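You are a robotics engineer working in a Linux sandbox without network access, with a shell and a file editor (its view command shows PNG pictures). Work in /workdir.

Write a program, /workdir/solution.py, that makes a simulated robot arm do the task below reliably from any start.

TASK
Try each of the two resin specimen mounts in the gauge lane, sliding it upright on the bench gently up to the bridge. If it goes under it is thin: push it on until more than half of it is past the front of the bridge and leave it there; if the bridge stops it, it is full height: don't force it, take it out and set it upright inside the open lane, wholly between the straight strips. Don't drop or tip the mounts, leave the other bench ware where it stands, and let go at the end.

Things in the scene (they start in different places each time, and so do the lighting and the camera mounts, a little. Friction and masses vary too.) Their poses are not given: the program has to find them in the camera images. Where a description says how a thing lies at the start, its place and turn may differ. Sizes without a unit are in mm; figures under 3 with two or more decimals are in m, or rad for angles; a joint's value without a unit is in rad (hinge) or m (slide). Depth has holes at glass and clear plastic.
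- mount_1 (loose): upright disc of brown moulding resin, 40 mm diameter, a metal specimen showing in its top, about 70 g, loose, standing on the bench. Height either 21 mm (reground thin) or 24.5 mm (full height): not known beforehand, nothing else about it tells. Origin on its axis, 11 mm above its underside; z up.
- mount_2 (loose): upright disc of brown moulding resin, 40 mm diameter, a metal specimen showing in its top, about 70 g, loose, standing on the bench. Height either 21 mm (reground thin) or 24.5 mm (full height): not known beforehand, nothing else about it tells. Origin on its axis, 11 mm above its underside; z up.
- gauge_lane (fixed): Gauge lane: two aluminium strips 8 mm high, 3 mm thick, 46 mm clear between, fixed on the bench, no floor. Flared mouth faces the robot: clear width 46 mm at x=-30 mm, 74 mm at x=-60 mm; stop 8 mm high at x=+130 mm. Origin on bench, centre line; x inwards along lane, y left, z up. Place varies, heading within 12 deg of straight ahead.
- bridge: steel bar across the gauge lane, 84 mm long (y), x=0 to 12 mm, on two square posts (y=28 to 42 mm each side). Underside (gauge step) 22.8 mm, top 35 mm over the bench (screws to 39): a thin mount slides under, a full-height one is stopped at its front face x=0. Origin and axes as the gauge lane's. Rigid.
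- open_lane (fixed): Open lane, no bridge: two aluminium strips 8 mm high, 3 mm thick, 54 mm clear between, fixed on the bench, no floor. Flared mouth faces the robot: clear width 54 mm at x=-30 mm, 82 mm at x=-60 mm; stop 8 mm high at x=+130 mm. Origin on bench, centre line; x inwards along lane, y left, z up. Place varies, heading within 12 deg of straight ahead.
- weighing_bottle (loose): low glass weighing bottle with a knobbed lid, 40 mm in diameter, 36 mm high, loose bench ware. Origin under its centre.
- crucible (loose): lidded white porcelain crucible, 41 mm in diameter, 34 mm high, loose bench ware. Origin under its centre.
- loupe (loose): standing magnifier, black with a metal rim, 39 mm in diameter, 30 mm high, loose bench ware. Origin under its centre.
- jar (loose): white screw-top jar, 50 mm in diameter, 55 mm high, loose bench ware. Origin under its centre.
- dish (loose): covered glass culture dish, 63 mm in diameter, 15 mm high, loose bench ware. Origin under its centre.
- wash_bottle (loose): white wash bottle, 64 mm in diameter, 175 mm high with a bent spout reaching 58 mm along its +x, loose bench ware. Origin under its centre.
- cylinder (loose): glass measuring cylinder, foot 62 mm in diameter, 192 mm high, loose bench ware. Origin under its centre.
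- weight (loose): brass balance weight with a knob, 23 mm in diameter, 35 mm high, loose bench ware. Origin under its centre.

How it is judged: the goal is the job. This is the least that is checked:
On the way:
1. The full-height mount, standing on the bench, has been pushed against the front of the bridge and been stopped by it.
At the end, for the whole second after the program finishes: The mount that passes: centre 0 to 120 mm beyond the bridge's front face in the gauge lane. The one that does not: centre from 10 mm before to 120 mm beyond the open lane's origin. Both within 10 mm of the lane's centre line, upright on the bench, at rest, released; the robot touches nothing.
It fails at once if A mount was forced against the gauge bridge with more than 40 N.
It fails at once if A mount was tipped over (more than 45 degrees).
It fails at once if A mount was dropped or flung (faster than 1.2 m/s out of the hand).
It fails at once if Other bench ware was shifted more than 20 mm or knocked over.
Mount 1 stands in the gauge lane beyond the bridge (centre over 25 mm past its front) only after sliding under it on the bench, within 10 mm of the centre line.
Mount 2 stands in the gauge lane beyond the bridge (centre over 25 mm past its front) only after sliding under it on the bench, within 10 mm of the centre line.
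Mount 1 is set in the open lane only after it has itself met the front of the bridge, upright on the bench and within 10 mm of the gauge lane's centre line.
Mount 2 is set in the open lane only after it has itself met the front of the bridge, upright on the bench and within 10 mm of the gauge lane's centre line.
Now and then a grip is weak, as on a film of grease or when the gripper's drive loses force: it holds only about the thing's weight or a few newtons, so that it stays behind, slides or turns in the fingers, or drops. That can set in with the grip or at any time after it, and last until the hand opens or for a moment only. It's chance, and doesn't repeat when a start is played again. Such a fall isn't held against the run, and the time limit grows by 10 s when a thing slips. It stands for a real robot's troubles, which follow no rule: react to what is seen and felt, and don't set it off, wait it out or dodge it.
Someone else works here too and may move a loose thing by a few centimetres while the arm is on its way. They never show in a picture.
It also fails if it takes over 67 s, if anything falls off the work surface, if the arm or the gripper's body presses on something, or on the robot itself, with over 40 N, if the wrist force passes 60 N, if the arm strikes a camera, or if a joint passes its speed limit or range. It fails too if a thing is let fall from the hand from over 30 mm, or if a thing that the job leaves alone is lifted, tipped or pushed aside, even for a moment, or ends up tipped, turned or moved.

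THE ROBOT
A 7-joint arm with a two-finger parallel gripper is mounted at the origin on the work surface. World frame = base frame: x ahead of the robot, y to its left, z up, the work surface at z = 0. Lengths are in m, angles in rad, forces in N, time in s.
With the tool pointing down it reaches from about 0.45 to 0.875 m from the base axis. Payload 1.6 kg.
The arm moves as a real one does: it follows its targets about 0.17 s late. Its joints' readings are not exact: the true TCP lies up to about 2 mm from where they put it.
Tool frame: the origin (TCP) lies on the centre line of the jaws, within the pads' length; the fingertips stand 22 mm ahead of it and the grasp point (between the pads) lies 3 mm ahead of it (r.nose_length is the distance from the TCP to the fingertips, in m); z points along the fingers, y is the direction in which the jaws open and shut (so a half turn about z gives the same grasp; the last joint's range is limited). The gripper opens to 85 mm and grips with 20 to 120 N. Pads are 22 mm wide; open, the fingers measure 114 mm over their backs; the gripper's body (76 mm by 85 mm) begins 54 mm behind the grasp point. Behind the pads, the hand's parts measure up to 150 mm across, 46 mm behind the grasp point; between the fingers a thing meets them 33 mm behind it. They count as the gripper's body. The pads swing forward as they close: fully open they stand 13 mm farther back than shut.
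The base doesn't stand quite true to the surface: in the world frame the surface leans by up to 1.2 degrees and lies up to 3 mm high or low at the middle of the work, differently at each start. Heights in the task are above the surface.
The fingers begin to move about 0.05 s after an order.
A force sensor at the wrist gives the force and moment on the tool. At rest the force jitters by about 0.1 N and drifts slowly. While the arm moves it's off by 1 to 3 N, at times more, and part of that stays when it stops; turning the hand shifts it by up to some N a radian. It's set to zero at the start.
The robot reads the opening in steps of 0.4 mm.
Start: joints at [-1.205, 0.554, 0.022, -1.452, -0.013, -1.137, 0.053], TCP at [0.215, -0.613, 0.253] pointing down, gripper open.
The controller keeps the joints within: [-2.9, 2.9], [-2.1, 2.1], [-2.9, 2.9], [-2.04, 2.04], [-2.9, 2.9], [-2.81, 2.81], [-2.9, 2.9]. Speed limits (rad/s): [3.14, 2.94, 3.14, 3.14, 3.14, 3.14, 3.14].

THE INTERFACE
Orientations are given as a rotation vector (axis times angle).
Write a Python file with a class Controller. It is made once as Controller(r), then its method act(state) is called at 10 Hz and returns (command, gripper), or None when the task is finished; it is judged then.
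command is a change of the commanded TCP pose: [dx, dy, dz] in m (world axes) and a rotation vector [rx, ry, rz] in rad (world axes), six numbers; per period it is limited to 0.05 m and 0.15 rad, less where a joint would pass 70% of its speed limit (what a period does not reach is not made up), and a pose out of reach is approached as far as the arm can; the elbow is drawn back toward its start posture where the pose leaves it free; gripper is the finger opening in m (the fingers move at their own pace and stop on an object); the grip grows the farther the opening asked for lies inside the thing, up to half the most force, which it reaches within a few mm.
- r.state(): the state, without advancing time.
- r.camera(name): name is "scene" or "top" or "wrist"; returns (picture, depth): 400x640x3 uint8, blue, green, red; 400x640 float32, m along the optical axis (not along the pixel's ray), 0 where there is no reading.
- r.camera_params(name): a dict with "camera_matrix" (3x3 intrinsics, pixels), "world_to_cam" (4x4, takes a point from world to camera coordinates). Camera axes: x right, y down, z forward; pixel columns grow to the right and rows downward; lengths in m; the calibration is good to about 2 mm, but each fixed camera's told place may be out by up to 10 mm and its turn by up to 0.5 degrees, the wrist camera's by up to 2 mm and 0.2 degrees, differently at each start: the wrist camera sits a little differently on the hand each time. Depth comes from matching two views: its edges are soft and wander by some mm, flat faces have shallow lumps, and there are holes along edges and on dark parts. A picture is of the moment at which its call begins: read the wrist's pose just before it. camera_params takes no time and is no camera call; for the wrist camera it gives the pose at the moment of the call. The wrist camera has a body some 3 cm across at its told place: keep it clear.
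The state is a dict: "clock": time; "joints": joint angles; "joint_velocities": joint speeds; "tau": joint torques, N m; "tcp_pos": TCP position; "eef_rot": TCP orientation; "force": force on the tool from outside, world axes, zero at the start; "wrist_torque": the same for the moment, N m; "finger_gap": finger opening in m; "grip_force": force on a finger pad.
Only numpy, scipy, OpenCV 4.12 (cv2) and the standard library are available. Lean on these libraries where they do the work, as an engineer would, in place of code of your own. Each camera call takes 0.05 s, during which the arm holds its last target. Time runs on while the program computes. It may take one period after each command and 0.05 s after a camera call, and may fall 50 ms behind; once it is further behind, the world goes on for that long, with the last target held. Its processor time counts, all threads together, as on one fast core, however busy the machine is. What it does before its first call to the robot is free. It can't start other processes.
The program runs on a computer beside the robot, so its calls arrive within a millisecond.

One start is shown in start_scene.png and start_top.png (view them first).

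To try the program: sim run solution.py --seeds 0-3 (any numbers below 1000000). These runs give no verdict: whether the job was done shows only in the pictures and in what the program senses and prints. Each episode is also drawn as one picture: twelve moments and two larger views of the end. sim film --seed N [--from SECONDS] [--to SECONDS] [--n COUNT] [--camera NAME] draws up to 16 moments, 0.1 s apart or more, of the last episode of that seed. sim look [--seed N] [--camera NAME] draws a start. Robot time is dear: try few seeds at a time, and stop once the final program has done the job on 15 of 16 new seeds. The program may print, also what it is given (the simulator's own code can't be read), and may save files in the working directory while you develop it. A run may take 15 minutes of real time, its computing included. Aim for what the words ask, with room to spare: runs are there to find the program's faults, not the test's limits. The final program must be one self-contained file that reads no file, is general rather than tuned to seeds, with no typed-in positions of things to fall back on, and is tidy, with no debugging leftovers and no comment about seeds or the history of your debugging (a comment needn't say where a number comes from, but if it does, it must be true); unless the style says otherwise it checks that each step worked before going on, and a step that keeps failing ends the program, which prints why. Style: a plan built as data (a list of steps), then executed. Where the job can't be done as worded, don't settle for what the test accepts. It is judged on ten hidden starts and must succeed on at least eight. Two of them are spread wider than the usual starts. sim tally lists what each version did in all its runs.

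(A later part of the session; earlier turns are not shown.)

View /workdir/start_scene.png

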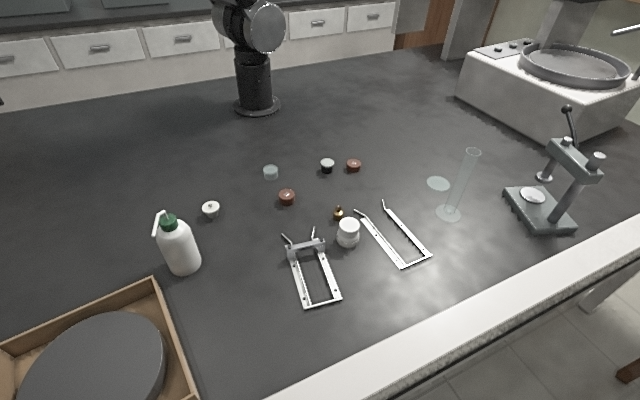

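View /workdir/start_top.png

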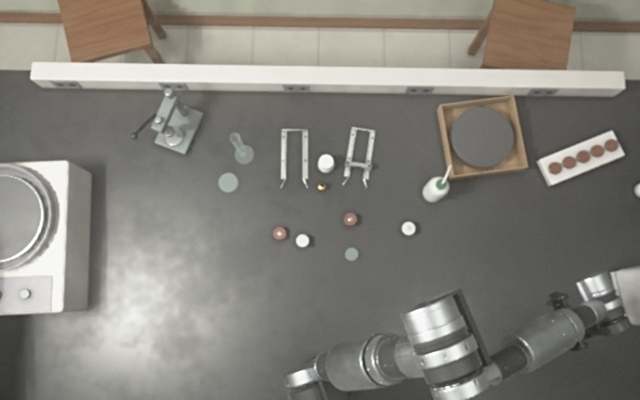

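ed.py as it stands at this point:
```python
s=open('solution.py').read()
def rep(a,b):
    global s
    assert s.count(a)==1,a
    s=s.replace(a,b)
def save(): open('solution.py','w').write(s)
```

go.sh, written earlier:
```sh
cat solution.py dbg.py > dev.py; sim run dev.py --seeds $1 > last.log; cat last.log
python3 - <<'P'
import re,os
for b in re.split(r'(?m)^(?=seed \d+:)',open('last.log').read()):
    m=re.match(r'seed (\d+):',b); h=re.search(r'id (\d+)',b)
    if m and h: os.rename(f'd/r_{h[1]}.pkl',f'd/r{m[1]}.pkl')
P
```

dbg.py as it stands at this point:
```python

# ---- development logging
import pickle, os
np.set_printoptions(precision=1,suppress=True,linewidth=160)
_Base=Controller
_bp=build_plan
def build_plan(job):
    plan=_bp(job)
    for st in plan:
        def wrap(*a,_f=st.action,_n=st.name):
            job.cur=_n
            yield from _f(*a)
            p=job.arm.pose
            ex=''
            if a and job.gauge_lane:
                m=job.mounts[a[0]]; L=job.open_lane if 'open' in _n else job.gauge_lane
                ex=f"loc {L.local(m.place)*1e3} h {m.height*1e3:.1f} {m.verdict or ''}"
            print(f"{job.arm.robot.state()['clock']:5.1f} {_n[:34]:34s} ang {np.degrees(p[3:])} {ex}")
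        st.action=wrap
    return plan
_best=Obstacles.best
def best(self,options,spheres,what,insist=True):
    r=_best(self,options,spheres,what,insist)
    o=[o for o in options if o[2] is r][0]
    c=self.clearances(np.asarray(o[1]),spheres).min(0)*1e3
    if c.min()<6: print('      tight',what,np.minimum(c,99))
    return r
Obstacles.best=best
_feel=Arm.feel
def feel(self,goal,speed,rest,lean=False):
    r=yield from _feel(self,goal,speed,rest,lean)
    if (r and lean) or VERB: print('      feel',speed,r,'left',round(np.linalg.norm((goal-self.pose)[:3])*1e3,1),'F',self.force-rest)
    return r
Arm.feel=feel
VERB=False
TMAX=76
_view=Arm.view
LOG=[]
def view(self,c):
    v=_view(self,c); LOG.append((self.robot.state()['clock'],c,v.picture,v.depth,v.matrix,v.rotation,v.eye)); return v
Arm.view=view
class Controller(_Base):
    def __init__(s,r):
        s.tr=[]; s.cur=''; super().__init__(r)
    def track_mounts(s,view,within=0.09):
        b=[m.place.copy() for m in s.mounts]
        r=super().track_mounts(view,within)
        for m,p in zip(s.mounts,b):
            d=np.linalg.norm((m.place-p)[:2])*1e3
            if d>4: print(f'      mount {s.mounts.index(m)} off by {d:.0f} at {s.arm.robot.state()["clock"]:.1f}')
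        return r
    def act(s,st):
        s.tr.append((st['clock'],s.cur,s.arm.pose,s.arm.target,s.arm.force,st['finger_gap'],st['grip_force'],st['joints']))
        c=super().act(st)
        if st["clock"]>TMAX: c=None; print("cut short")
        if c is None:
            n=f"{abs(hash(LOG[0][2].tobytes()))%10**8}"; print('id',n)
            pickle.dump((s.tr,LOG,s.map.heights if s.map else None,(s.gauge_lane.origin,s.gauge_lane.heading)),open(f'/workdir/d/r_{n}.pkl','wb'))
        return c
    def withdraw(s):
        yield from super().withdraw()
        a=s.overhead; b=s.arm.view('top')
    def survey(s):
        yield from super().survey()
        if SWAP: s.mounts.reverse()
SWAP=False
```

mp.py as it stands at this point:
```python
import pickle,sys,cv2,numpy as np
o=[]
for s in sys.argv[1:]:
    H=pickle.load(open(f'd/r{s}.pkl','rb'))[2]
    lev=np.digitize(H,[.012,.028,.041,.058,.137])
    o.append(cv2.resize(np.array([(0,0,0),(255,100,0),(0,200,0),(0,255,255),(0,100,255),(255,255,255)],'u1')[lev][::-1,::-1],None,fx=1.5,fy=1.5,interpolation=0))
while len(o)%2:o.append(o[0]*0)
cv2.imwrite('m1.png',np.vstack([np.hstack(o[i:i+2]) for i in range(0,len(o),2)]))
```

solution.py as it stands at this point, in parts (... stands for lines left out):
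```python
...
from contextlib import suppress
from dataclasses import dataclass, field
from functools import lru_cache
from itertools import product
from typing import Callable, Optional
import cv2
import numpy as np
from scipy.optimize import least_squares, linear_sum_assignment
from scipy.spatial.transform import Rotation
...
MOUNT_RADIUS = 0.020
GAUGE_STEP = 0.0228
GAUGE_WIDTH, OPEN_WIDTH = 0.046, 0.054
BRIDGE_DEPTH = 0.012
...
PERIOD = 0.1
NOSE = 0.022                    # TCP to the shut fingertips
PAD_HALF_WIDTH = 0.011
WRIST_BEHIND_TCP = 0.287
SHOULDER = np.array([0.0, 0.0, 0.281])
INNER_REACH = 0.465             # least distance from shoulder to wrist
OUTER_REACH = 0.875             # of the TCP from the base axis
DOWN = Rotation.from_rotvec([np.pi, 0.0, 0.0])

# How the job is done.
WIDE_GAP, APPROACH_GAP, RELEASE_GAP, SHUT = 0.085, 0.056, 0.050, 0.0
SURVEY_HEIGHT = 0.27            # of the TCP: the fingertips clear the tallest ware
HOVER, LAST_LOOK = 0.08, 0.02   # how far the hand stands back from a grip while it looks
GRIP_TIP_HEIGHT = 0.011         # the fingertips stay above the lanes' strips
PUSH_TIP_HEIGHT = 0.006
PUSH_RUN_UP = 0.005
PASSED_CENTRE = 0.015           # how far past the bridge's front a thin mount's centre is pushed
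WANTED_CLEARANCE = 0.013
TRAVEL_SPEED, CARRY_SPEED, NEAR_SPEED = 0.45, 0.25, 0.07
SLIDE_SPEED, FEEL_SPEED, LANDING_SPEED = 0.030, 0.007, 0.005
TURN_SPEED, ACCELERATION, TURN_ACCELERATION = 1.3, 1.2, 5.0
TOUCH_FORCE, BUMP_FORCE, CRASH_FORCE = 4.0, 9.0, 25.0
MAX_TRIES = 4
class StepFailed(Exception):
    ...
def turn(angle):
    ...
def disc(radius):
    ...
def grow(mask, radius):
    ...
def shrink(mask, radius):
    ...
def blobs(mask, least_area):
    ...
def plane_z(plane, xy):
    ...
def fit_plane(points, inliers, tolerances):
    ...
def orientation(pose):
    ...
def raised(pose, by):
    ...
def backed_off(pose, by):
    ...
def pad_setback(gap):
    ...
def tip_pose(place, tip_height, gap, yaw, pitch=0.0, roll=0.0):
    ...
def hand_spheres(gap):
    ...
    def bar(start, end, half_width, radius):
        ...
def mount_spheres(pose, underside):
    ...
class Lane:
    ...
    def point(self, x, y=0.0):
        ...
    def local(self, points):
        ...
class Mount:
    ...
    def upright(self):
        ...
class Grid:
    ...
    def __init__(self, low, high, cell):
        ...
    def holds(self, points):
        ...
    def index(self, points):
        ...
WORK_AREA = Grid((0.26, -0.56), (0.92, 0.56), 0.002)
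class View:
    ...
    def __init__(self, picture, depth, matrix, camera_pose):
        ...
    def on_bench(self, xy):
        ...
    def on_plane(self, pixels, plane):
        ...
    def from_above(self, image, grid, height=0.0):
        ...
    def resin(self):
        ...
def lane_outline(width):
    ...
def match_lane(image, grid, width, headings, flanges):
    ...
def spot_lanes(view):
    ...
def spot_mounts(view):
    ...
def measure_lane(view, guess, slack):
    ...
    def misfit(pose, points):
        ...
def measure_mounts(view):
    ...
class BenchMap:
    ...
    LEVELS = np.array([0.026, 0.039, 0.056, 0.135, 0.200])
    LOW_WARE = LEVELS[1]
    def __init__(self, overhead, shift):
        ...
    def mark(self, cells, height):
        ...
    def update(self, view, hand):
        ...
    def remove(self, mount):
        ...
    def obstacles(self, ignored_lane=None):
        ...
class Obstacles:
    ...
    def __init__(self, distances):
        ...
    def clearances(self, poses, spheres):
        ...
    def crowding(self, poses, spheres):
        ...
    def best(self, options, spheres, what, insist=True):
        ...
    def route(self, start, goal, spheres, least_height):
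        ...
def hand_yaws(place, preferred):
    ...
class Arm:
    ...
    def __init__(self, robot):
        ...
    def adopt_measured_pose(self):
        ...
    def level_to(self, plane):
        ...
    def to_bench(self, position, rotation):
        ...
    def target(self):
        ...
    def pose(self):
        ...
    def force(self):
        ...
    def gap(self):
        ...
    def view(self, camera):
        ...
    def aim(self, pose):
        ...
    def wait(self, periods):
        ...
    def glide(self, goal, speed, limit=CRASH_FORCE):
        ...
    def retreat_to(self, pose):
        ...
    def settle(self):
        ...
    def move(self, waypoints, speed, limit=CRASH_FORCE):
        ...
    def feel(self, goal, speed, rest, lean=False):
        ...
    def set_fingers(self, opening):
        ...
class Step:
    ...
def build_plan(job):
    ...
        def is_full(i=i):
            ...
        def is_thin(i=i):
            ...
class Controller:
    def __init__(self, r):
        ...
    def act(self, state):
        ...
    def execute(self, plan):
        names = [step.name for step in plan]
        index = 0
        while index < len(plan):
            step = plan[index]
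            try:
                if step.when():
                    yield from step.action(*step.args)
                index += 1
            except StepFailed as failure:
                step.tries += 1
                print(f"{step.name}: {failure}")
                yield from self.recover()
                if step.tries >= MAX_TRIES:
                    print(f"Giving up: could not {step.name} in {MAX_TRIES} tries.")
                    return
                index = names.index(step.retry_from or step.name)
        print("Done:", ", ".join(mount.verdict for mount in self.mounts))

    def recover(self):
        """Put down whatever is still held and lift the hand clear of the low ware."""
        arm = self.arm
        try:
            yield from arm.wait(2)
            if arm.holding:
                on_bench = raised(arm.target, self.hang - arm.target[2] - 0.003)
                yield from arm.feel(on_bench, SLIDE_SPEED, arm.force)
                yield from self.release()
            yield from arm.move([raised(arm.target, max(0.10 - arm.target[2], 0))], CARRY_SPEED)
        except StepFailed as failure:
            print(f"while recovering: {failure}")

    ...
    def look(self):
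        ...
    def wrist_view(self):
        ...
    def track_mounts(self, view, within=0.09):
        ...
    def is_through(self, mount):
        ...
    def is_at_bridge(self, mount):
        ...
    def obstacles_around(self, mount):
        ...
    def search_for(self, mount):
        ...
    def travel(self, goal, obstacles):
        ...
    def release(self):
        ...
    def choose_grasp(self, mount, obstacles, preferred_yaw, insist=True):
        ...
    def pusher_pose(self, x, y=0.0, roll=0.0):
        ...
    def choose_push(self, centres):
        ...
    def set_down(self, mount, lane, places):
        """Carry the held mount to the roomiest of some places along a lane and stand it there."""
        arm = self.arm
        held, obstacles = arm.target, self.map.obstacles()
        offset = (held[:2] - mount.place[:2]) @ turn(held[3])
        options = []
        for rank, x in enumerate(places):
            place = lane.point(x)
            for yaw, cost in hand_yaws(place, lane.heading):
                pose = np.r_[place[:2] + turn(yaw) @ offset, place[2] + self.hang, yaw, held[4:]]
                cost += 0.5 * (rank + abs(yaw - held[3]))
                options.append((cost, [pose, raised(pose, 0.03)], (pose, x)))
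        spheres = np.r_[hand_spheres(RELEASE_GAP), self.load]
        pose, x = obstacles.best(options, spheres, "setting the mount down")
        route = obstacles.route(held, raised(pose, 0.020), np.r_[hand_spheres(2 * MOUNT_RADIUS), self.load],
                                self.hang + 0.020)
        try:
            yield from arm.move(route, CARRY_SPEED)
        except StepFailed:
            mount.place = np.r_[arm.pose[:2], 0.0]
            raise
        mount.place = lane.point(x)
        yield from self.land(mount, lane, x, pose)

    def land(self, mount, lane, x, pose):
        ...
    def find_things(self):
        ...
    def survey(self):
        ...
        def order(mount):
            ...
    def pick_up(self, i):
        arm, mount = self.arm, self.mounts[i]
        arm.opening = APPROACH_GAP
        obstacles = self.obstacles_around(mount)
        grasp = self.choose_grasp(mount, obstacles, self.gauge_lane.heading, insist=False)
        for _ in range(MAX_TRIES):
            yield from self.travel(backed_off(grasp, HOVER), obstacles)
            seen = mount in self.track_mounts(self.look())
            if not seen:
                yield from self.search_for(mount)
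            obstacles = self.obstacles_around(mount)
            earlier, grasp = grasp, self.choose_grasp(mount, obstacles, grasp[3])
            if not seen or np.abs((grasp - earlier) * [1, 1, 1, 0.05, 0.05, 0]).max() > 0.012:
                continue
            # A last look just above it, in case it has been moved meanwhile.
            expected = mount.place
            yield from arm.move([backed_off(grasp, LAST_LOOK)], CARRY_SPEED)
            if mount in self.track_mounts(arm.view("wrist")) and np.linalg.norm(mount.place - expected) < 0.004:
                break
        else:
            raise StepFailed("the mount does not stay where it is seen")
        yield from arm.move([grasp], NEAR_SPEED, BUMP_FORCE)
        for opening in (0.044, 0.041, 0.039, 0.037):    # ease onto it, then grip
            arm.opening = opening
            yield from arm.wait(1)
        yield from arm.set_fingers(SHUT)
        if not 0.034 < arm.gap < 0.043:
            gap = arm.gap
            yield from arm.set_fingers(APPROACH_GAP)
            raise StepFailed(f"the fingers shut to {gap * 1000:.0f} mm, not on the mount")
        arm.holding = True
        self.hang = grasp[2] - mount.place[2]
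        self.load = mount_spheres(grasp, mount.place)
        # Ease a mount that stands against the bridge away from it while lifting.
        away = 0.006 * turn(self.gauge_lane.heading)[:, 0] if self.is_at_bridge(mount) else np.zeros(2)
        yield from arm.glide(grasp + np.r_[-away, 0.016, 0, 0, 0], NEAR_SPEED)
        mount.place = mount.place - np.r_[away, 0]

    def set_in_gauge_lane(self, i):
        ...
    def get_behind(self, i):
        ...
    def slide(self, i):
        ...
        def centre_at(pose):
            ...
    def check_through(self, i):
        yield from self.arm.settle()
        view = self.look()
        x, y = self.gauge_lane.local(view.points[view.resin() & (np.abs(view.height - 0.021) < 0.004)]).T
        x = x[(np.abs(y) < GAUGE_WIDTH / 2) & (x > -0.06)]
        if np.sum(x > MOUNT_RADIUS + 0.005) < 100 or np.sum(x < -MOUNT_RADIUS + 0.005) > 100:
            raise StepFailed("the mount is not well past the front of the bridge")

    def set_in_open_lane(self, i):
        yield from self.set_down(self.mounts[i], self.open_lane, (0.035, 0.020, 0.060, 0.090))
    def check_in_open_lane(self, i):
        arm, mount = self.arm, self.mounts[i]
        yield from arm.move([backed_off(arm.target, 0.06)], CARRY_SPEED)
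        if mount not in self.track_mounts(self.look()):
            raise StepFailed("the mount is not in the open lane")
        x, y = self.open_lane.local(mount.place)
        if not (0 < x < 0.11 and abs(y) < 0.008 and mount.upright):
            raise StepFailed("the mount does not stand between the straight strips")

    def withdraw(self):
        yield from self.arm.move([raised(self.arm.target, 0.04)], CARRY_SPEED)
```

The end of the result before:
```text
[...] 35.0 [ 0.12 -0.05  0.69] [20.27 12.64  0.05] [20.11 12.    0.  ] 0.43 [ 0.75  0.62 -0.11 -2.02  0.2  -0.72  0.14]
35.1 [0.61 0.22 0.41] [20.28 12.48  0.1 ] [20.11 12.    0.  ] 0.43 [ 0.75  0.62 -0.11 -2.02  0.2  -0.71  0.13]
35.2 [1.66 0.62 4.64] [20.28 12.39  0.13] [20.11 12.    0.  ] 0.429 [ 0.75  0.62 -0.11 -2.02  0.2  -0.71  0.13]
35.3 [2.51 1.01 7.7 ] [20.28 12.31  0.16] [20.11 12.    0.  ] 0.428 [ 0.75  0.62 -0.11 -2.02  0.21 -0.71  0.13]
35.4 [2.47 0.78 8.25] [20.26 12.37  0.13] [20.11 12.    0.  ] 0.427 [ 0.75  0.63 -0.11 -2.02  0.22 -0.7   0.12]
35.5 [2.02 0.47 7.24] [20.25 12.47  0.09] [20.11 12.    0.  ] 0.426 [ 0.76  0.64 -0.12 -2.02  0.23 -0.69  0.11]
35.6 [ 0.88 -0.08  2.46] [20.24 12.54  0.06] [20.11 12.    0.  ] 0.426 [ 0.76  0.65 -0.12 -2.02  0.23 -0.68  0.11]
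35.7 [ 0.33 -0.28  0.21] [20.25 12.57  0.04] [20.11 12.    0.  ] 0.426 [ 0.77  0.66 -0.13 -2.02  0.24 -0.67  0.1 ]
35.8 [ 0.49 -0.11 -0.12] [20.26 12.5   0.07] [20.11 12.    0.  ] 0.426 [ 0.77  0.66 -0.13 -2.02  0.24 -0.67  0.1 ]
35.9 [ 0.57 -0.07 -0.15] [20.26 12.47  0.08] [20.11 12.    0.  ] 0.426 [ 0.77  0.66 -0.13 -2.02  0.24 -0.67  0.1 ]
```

```bash
cd /workdir; python3 - <<'E'
from ed import *
rep("""        for opening in (0.044, 0.041, 0.039, 0.037):    # ease onto it, then grip
            arm.opening = opening
            yield from arm.wait(1)
""","""        # Ease onto it, rising by as much as the pads swing forward while they squeeze.
        for opening, rise in ((0.044, 0), (0.041, 0), (0.039, 0.0006), (0.037, 0.0012)):
            arm.opening = opening
            yield from arm.aim(raised(grasp, rise))
""")
rep("""            raise StepFailed("the mount is not well past the front of the bridge")
""","""            raise StepFailed("the mount is not well past the front of the bridge")
        print(f"Mount {i + 1} is thin: left with its centre "
              f"{(np.percentile(x, 99.5) - MOUNT_RADIUS) * 1000:.0f} mm past the bridge's front.")
""")
rep("""straight strips")
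""","""straight strips")
        print(f"Mount {i + 1} is full height: set {x * 1000:.0f} mm into the open lane, "
              f"{abs(y) * 1000:.0f} mm off its centre line.")
""")
rep("""print("Done:", ", ".join(mount.verdict for mount in self.mounts))""","""print("Done.")""")
save()
d=open('dbg.py').read()
d=d.replace("        a=s.overhead; b=s.arm.view('top')\n","""        if s.arm.robot.state()['clock']<60:
            yield from s.arm.move([raised(s.arm.target,.27-s.arm.target[2]),s.home],TRAVEL_SPEED); s.arm.view('top')
""").replace("            print(f\"{job.arm","            if VERB or 'slide' in _n or 'pick' in _n or 'take' in _n or 'behind' in _n: print(f\"{job.arm")
open('dbg.py','w').write(d)
E
cat > df.py <<'E'
import pickle,sys,cv2,numpy as np
o=[]
for s in sys.argv[1:]:
    L=pickle.load(open(f'd/r{s}.pkl','rb'))[1]; a,b=L[0][2],L[-1][2]
    d=np.clip(128+2*(b.astype(int)-a),0,255).astype('u1')
    o.append(cv2.resize(np.hstack([b[110:290,180:470],d[110:290,180:470]]),None,fx=1.6,fy=1.6))
while len(o)%2:o.append(o[0]*0)
cv2.imwrite('m.png',np.vstack([np.hstack(o[i:i+2]) for i in range(0,len(o),2)]))
E
bash go.sh 100-107 | grep -v drawn; python3 df.py 100 101 102 103 104 105 106 107
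```

View /workdir/m.png

```text
seed 100: ran (49.53 s, 0.38 s of it while the program computed)
  peaks (forces smoothed over 0.04 s; joint_speed as a share of its limit): {'wrist_N': 15.19, 'joint_speed': 0.46}
  printed:
      8.3 pick up the first mount            ang [-10.6   0.1   0.1] loc [-114.2 -463.2] h 24.6 
     15.6 get behind the first mount         ang [-10.2  -0.   -0. ] loc [-47.2   0.3] h 24.6 
          feel 0.007 True left 6.2 F [-7.5  1.6  7. ]
     18.9 slide the first mount to the bridg ang [-10.3  -0.    0. ] loc [-16.3  -0. ] h 24.6 full height
     23.3 take the first mount out           ang [-10.3  -6.    0. ] loc [-25.5  -0. ] h 24.6 full height
    Mount 1 is full height: set 37 mm into the open lane, 1 mm off its centre line.
     32.8 pick up the second mount           ang [-10.4   0.1  -0. ] loc [-176.1   13.6] h 21.1 
     38.3 get behind the second mount        ang [-10.3  -0.   -0. ] loc [-47.   -0.2] h 21.1 
     43.6 slide the second mount to the brid ang [-10.3  -0.   -0. ] loc [14.9  0. ] h 21.1 thin
    Mount 2 is thin: left with its centre 11 mm past the bridge's front.
    Done.
    id 79796203
seed 101: ran (48.25 s, 0.25 s of it while the program computed)
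  peaks (forces smoothed over 0.04 s; joint_speed as a share of its limit): {'wrist_N': 12.08, 'joint_speed': 0.31}
  printed:
          mount 0 off by 6 at 5.5
      8.0 pick up the first mount            ang [ 2.4  0.1 -0.1] loc [-204.9  502.8] h 24.5 
     15.6 get behind the first mount         ang [ 2.6 -0.   0. ] loc [-47.1  -0.4] h 24.5 
          feel 0.007 True left 6.6 F [-6.5 -0.1  6.1]
     18.8 slide the first mount to the bridg ang [ 2.7 -0.   0. ] loc [-16.6   0. ] h 24.5 full height
     22.1 take the first mount out           ang [2.7 0.  0. ] loc [-25.3  -0.6] h 24.5 full height
    Mount 1 is full height: set 37 mm into the open lane, 0 mm off its centre line.
     31.2 pick up the second mount           ang [ 2.7  0.1 -0. ] loc [-129.8  247.2] h 21.0 
     37.6 get behind the second mount        ang [ 2.3 -0.  -0. ] loc [-47.2  -0.8] h 20.9 
     43.0 slide the second mount to the brid ang [ 2.4 -0.  -0. ] loc [15.2  0. ] h 20.9 thin
    Mount 2 is thin: left with its centre 12 mm past the bridge's front.
    Done.
    id 92475312
seed 102: ran (48.33 s, 0.28 s of it while the program computed)
  peaks (forces smoothed over 0.04 s; joint_speed as a share of its limit): {'wrist_N': 15.4, 'joint_speed': 0.35}; upsets: ['mount_1 was moved 26 mm at 4.5 s']
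  printed:
          mount 1 off by 5 at 4.0
          mount 0 off by 5 at 4.0
      8.3 pick up the first mount            ang [-4.2  0.   0. ] loc [-167.1 -420.1] h 24.6 
     15.5 get behind the first mount         ang [-4.2 -0.  -0. ] loc [-47.2   0. ] h 24.6 
          feel 0.007 True left 8.4 F [-7.8  1.1  7.5]
     18.5 slide the first mount to the bridg ang [-4.2 -0.  -0. ] loc [-18.4  -0. ] h 24.6 full height
     21.8 take the first mount out           ang [-4.2 -0.  -0. ] loc [-25.8  -0.3] h 24.6 full height
    Mount 1 is full height: set 37 mm into the open lane, 0 mm off its centre line.
          mount 1 off by 25 at 28.4
     31.5 pick up the second mount           ang [-4.3  0.1  0.1] loc [-161.6 -173.3] h 21.1 
     37.2 get behind the second mount        ang [-4. -0. -0.] loc [-47.2   0.3] h 21.1 
     42.5 slide the second mount to the brid ang [-4. -0. -0.] loc [14.9 -0. ] h 21.1 thin
    Mount 2 is thin: left with its centre 12 mm past the bridge's front.
    Done.
    id 28682968
seed 103: ran (52.09 s, 0.39 s of it while the program computed)
  peaks (forces smoothed over 0.04 s; joint_speed as a share of its limit): {'wrist_N': 13.94, 'joint_speed': 0.51}; upsets: ['mount_1 was moved 18 mm at 4.8 s']
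  printed:
          mount 0 off by 4 at 6.3
      8.8 pick up the first mount            ang [68.7 -0.   0.1] loc [-320.7 -211.7] h 24.7 
     15.9 get behind the first mount         ang [ 8.6  0.  -0. ] loc [-47.    0.1] h 24.6 
          feel 0.007 True left 6.7 F [-6.3 -0.1  5.8]
     19.1 slide the first mount to the bridg ang [8.6 0.  0.1] loc [-16.8   0. ] h 24.6 full height
     23.4 take the first mount out           ang [  8.6 -12.    0. ] loc [-25.6  -0.1] h 24.6 full height
    Mount 1 is full height: set 36 mm into the open lane, 0 mm off its centre line.
          mount 1 off by 16 at 31.4
     34.5 pick up the second mount           ang [ 8.5  6.1 -0. ] loc [-234.8  255.3] h 21.1 
     41.3 get behind the second mount        ang [ 8.5  0.  -0. ] loc [-46.8  -0.2] h 21.1 
     46.6 slide the second mount to the brid ang [ 8.6  0.  -0. ] loc [14.9 -0. ] h 21.1 thin
    Mount 2 is thin: left with its centre 11 mm past the bridge's front.
    Done.
    id 47304105
seed 104: ran (52.5 s, 0.3 s of it while the program computed)
  peaks (forces smoothed over 0.04 s; joint_speed as a share of its limit): {'wrist_N': 14.41, 'joint_speed': 0.3}
  printed:
          mount 0 off by 5 at 5.5
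      8.0 pick up the first mount            ang [-53.2   0.1   0. ] loc [ -55.7 -391.5] h 24.5 
    set the first mount in the gauge lane: the mount slipped out of the fingers
     12.8 pick up the first mount            ang [-8.1  0.1  0. ] loc [ -57.7 -392.8] h 24.5 
     20.0 get behind the first mount         ang [-8.2  0.  -0. ] loc [-46.9  -0.3] h 24.5 
          feel 0.007 True left 6.5 F [-7.8  2.1  8.4]
     23.3 slide the first mount to the bridg ang [-8.3  0.   0. ] loc [-16.5  -0. ] h 24.5 full height
          tight a grip on the mount [ 6.4  6.  71.2 99.  99.  87.5]
     26.6 take the first mount out           ang [-8.3  0.1  0. ] loc [-25.4  -0.2] h 24.5 full height
    Mount 1 is full height: set 35 mm into the open lane, 1 mm off its centre line.
     35.7 pick up the second mount           ang [-8.3  6.1 -0.1] loc [-185.    55.4] h 21.0 
     41.5 get behind the second mount        ang [-8.1  0.  -0. ] loc [-46.8  -0.1] h 21.0 
     46.8 slide the second mount to the brid ang [-8.2  0.   0.1] loc [14.8  0. ] h 21.0 thin
    Mount 2 is thin: left with its centre 11 mm past the bridge's front.
    Done.
    id 3453343
seed 105: ran (46.44 s, 0.24 s of it while the program computed)
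  peaks (forces smoothed over 0.04 s; joint_speed as a share of its limit): {'wrist_N': 11.22, 'joint_speed': 0.24}; upsets: ['mount_1 was moved 29 mm at 8.8 s']
  printed:
          mount 1 off by 4 at 3.8
      7.6 pick up the first mount            ang [0.9 0.1 0. ] loc [-114.3 -156.2] h 24.5 
          mount 1 off by 30 at 12.5
     13.6 get behind the first mount         ang [ 0.5 -0.  -0. ] loc [-47.1  -0.2] h 24.6 
          feel 0.007 True left 7.9 F [-7.   0.4  6.1]
     16.6 slide the first mount to the bridg ang [ 0.6 -0.1  0. ] loc [-18.  -0.] h 24.6 full height
     19.9 take the first mount out           ang [ 0.5 -0.   0. ] loc [-25.6  -1.3] h 24.6 full height
    Mount 1 is full height: set 36 mm into the open lane, 1 mm off its centre line.
     29.5 pick up the second mount           ang [ 0.5  0.1 -0. ] loc [-99.   96.1] h 21.0 
     35.4 get behind the second mount        ang [ 0.4 -0.  -0. ] loc [-47.1  -0.2] h 21.1 
     40.7 slide the second mount to the brid ang [ 0.4 -0.  -0. ] loc [15.1 -0. ] h 21.1 thin
    Mount 2 is thin: left with its centre 13 mm past the bridge's front.
    Done.
    id 9931545
seed 106: ran (51.73 s, 0.23 s of it while the program computed)
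  peaks (forces smoothed over 0.04 s; joint_speed as a share of its limit): {'wrist_N': 13.16, 'joint_speed': 0.26}
  printed:
          mount 0 off by 5 at 4.4
          mount 1 off by 7 at 4.4
      8.4 pick up the first mount            ang [-0.5  0.   0. ] loc [-149.2   -3. ] h 24.5 
     14.4 get behind the first mount         ang [-0.5 -0.1  0. ] loc [-47.   0.] h 24.5 
          feel 0.007 True left 7.6 F [-7.7  0.9  6.4]
     17.5 slide the first mount to the bridg ang [-0.5 -0.1 -0. ] loc [-17.6   0. ] h 24.5 full height
     20.8 take the first mount out           ang [-0.4 -6.1 -0. ] loc [-26.   -0.3] h 24.5 full height
    Mount 1 is full height: set 37 mm into the open lane, 0 mm off its centre line.
     30.5 pick up the second mount           ang [-0.5 -0.   0. ] loc [-199.9 -144.5] h 21.0 
    set the second mount in the gauge lane: the mount slipped out of the fingers
     34.6 pick up the second mount           ang [-0.6  0.   0.1] loc [-200.2 -144. ] h 21.0 
     40.9 get behind the second mount        ang [-0.5 -0.1 -0. ] loc [-46.8  -0.1] h 21.0 
     46.2 slide the second mount to the brid ang [-0.5 -0.1 -0. ] loc [15.1  0. ] h 21.0 thin
    Mount 2 is thin: left with its centre 13 mm past the bridge's front.
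    Done.
    id 73306007
seed 107: ran (47.24 s, 0.24 s of it while the program computed)
  peaks (forces smoothed over 0.04 s; joint_speed as a share of its limit): {'wrist_N': 12.53, 'joint_speed': 0.46}
  printed:
      7.8 pick up the first mount            ang [ 5.7 12.   0. ] loc [-242.7 -275.1] h 24.6 
     14.6 get behind the first mount         ang [ 5.9 -0.   0. ] loc [-47.3  -0.2] h 24.6 
          feel 0.007 True left 7.7 F [-6.3 -0.7  5.6]
     17.5 slide the first mount to the bridg ang [ 5.9 -0.   0. ] loc [-17.8   0. ] h 24.6 full height
     20.8 take the first mount out           ang [ 5.8 -6.1  0. ] loc [-25.8  -1. ] h 24.6 full height
    Mount 1 is full height: set 37 mm into the open lane, 2 mm off its centre line.
     30.2 pick up the second mount           ang [-39.2  -0.   -0. ] loc [-75.2 116. ] h 21.1 
     36.2 get behind the second mount        ang [ 5.8 -0.  -0. ] loc [-46.9  -0.3] h 21.0 
     41.5 slide the second mount to the brid ang [ 5.8 -0.  -0. ] loc [15.1  0. ] h 21.0 thin
    Mount 2 is thin: left with its centre 12 mm past the bridge's front.
    Done.
    id 35938953
8 run
```

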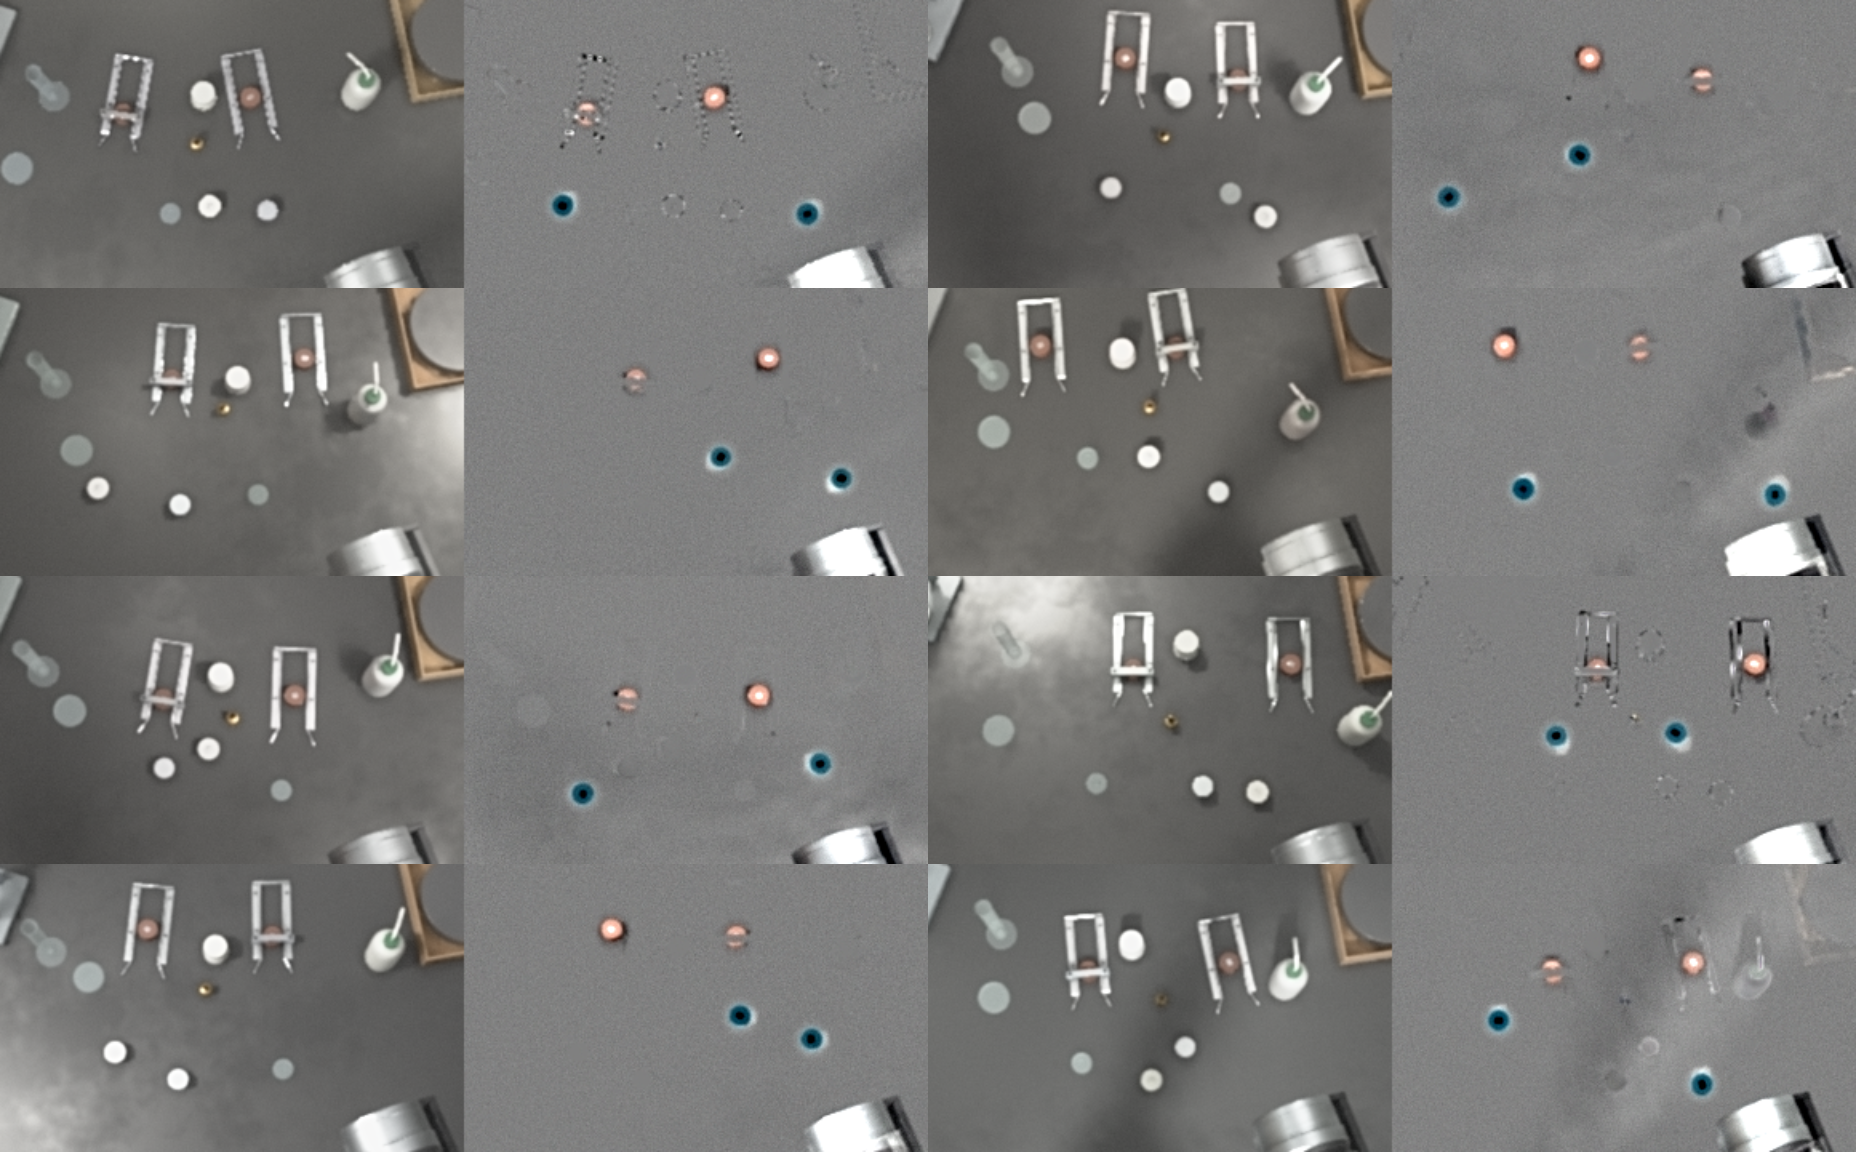

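```bash
cd /workdir; python3 - <<'E'
from ed import *
rep("""        route = obstacles.route(held, raised(pose, 0.020), np.r_[hand_spheres(2 * MOUNT_RADIUS), self.load],
                                self.hang + 0.020)
""","""        spheres = np.r_[hand_spheres(2 * MOUNT_RADIUS), self.load]
        route = obstacles.route(held, raised(pose, 0.020), spheres, self.hang + CARRY_HEIGHT)
""")
rep("PUSH_TIP_HEIGHT =","CARRY_HEIGHT = 0.028            # of a carried mount's underside: low, but above the other mount\nPUSH_TIP_HEIGHT =")
rep("""        yield from arm.wait(1)
        arm.opening = SHUT
""","""        yield from arm.wait(2)
        self.look()                         # between the open fingers, at where they are to go
        arm.opening = SHUT
""")
save()
E
cp dbg.py dbg_clean.py; cat >> dbg.py <<'E'
_act=Controller.act
def act(s,st):
    c=_act(s,st)
    s.done=getattr(s,'done',{})
    if c is None: return c
    for key,L,dist in (('first mount in the gauge',s.gauge_lane,.10),('in the open',s.open_lane,.028)):
        if key in s.cur and s.cur.startswith('set') and s.arm.holding:
            q=L.local(s.arm.pose[:3]); d=np.hypot(q[0]+.047,q[1]) if 'gauge' in key else abs(q[1])-.015
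            if key not in s.done and d<dist: s.done[key]=st['clock']; print('   FORCED DROP',q*1e3,s.arm.pose[2])
            if key in s.done and st['clock']-s.done[key]<.15: return c[0],.046
    return c
Controller.act=act
E
bash go.sh 108-110 | grep -v drawn; cp dbg_clean.py dbg.py
```

```text
seed 108: ran (58.91 s, 0.26 s of it while the program computed)
  peaks (forces smoothed over 0.04 s; joint_speed as a share of its limit): {'wrist_N': 15.39, 'joint_speed': 0.49}; upsets: ['mount_1 was moved 27 mm at 9.7 s']
  printed:
          mount 0 off by 6 at 3.6
          mount 1 off by 5 at 3.7
      7.9 pick up the first mount            ang [12. 20.  0.] loc [-220.5 -350.6] h 24.4 
       FORCED DROP [-78.7 -77.9] 0.09324182666296618
    set the first mount in the gauge lane: the mount slipped out of the fingers
          mount 0 off by 28 at 11.9
     15.1 pick up the first mount            ang [-3.1  0.1 -0. ] loc [-70.5 -13.9] h 24.4 
          mount 1 off by 26 at 19.5
     20.6 get behind the first mount         ang [-3.2 -0.  -0. ] loc [-47.2  -0.1] h 24.4 
          feel 0.007 True left 6.0 F [-6.6  1.   5.9]
     23.9 slide the first mount to the bridg ang [-3.3 -0.   0. ] loc [-16.  -0.] h 24.4 full height
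     27.2 take the first mount out           ang [-3.3 -6.   0. ] loc [-25.3  -0.5] h 24.4 full height
       FORCED DROP [28.2 39.3] 0.06210956223609804
    set the first mount in the open lane: the mount slipped out of the fingers
          mount 0 off by 8 at 31.1
     33.6 take the first mount out           ang [-3.2  0.1  0. ] loc [  33.6 -300.1] h 24.4 full height
    Mount 1 is full height: set 37 mm into the open lane, 1 mm off its centre line.
     41.7 pick up the second mount           ang [-48.4   0.   -0.1] loc [-152.2  117.9] h 20.9 
     47.9 get behind the second mount        ang [-3.2 -0.  -0. ] loc [-46.9  -0.5] h 20.9 
     53.2 slide the second mount to the brid ang [-3.2 -0.   0. ] loc [14.9  0. ] h 20.9 thin
    Mount 2 is thin: left with its centre 11 mm past the bridge's front.
    Done.
    id 58221452
seed 109: ran (44.99 s, 0.19 s of it while the program computed)
  peaks (forces smoothed over 0.04 s; joint_speed as a share of its limit): {'wrist_N': 15.0, 'joint_speed': 0.42}
  printed:
      7.3 pick up the first mount            ang [-3.7 12.1  0. ] loc [-159.6  132.7] h 24.5 
       FORCED DROP [-100.3   68.8] 0.062443408232890185
    set the first mount in the gauge lane: the mount slipped out of the fingers
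          mount 0 off by 42 at 10.5
     13.7 pick up the first mount            ang [-3.8  0.1  0.1] loc [-83.3  29.6] h 24.5 
     19.2 get behind the first mount         ang [-3.7  0.  -0. ] loc [-47.4  -0.4] h 24.5 
          feel 0.007 True left 8.2 F [-7.5  0.9  6.1]
     22.2 slide the first mount to the bridg ang [-3.8 -0.   0.1] loc [-18.3   0. ] h 24.5 full height
     25.6 take the first mount out           ang [ -3.8 -20.1  -0. ] loc [-25.9   0.1] h 24.5 full height
       FORCED DROP [ 30.9 -36.5] 0.0928155377112663
    set the first mount in the open lane: the mount slipped out of the fingers
    take the first mount out: the mount is nowhere to be seen
    take the first mount out: the mount is nowhere to be seen
    take the first mount out: the mount is nowhere to be seen
    take the first mount out: the mount is nowhere to be seen
    Giving up: could not take the first mount out in 4 tries.
    id 9670127
seed 110: ran (57.8 s, 0.2 s of it while the program computed)
  peaks (forces smoothed over 0.04 s; joint_speed as a share of its limit): {'wrist_N': 14.94, 'joint_speed': 0.3}
  printed:
          mount 1 off by 6 at 3.5
      7.5 pick up the first mount            ang [0.5 0.  0.1] loc [-190.    -1.5] h 24.5 
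       FORCED DROP [-131.9   -3.1] 0.061055953250248304
    set the first mount in the gauge lane: the mount slipped out of the fingers
          mount 0 off by 41 at 10.2
     13.4 pick up the first mount            ang [0.6 0.  0.1] loc [-94.5  -4.1] h 24.6 
     18.8 get behind the first mount         ang [ 0.6 -0.   0. ] loc [-46.8  -0.3] h 24.5 
          feel 0.007 True left 6.6 F [-7.   0.1  6.1]
     22.0 slide the first mount to the bridg ang [ 0.7 -0.1  0. ] loc [-16.7  -0. ] h 24.5 full height
     26.1 take the first mount out           ang [ 0.6 -0.   0. ] loc [-25.6  -0.1] h 24.6 full height
       FORCED DROP [ 14.6 -30.9] 0.059409767140218714
    set the first mount in the open lane: the mount slipped out of the fingers
     32.4 take the first mount out           ang [ 0.6  0.  -0. ] loc [ 52.1 238.3] h 24.5 full height
    Mount 1 is full height: set 37 mm into the open lane, 2 mm off its centre line.
     39.9 pick up the second mount           ang [ 0.6  0.1 -0. ] loc [-57.5 465.9] h 21.0 
     47.3 get behind the second mount        ang [ 0.4 -0.   0. ] loc [-47.3  -0.3] h 21.0 
     52.6 slide the second mount to the brid ang [ 0.5 -0.   0. ] loc [15.1  0. ] h 21.0 thin
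    Mount 2 is thin: left with its centre 11 mm past the bridge's front.
    Done.
    id 23806154
3 run
```

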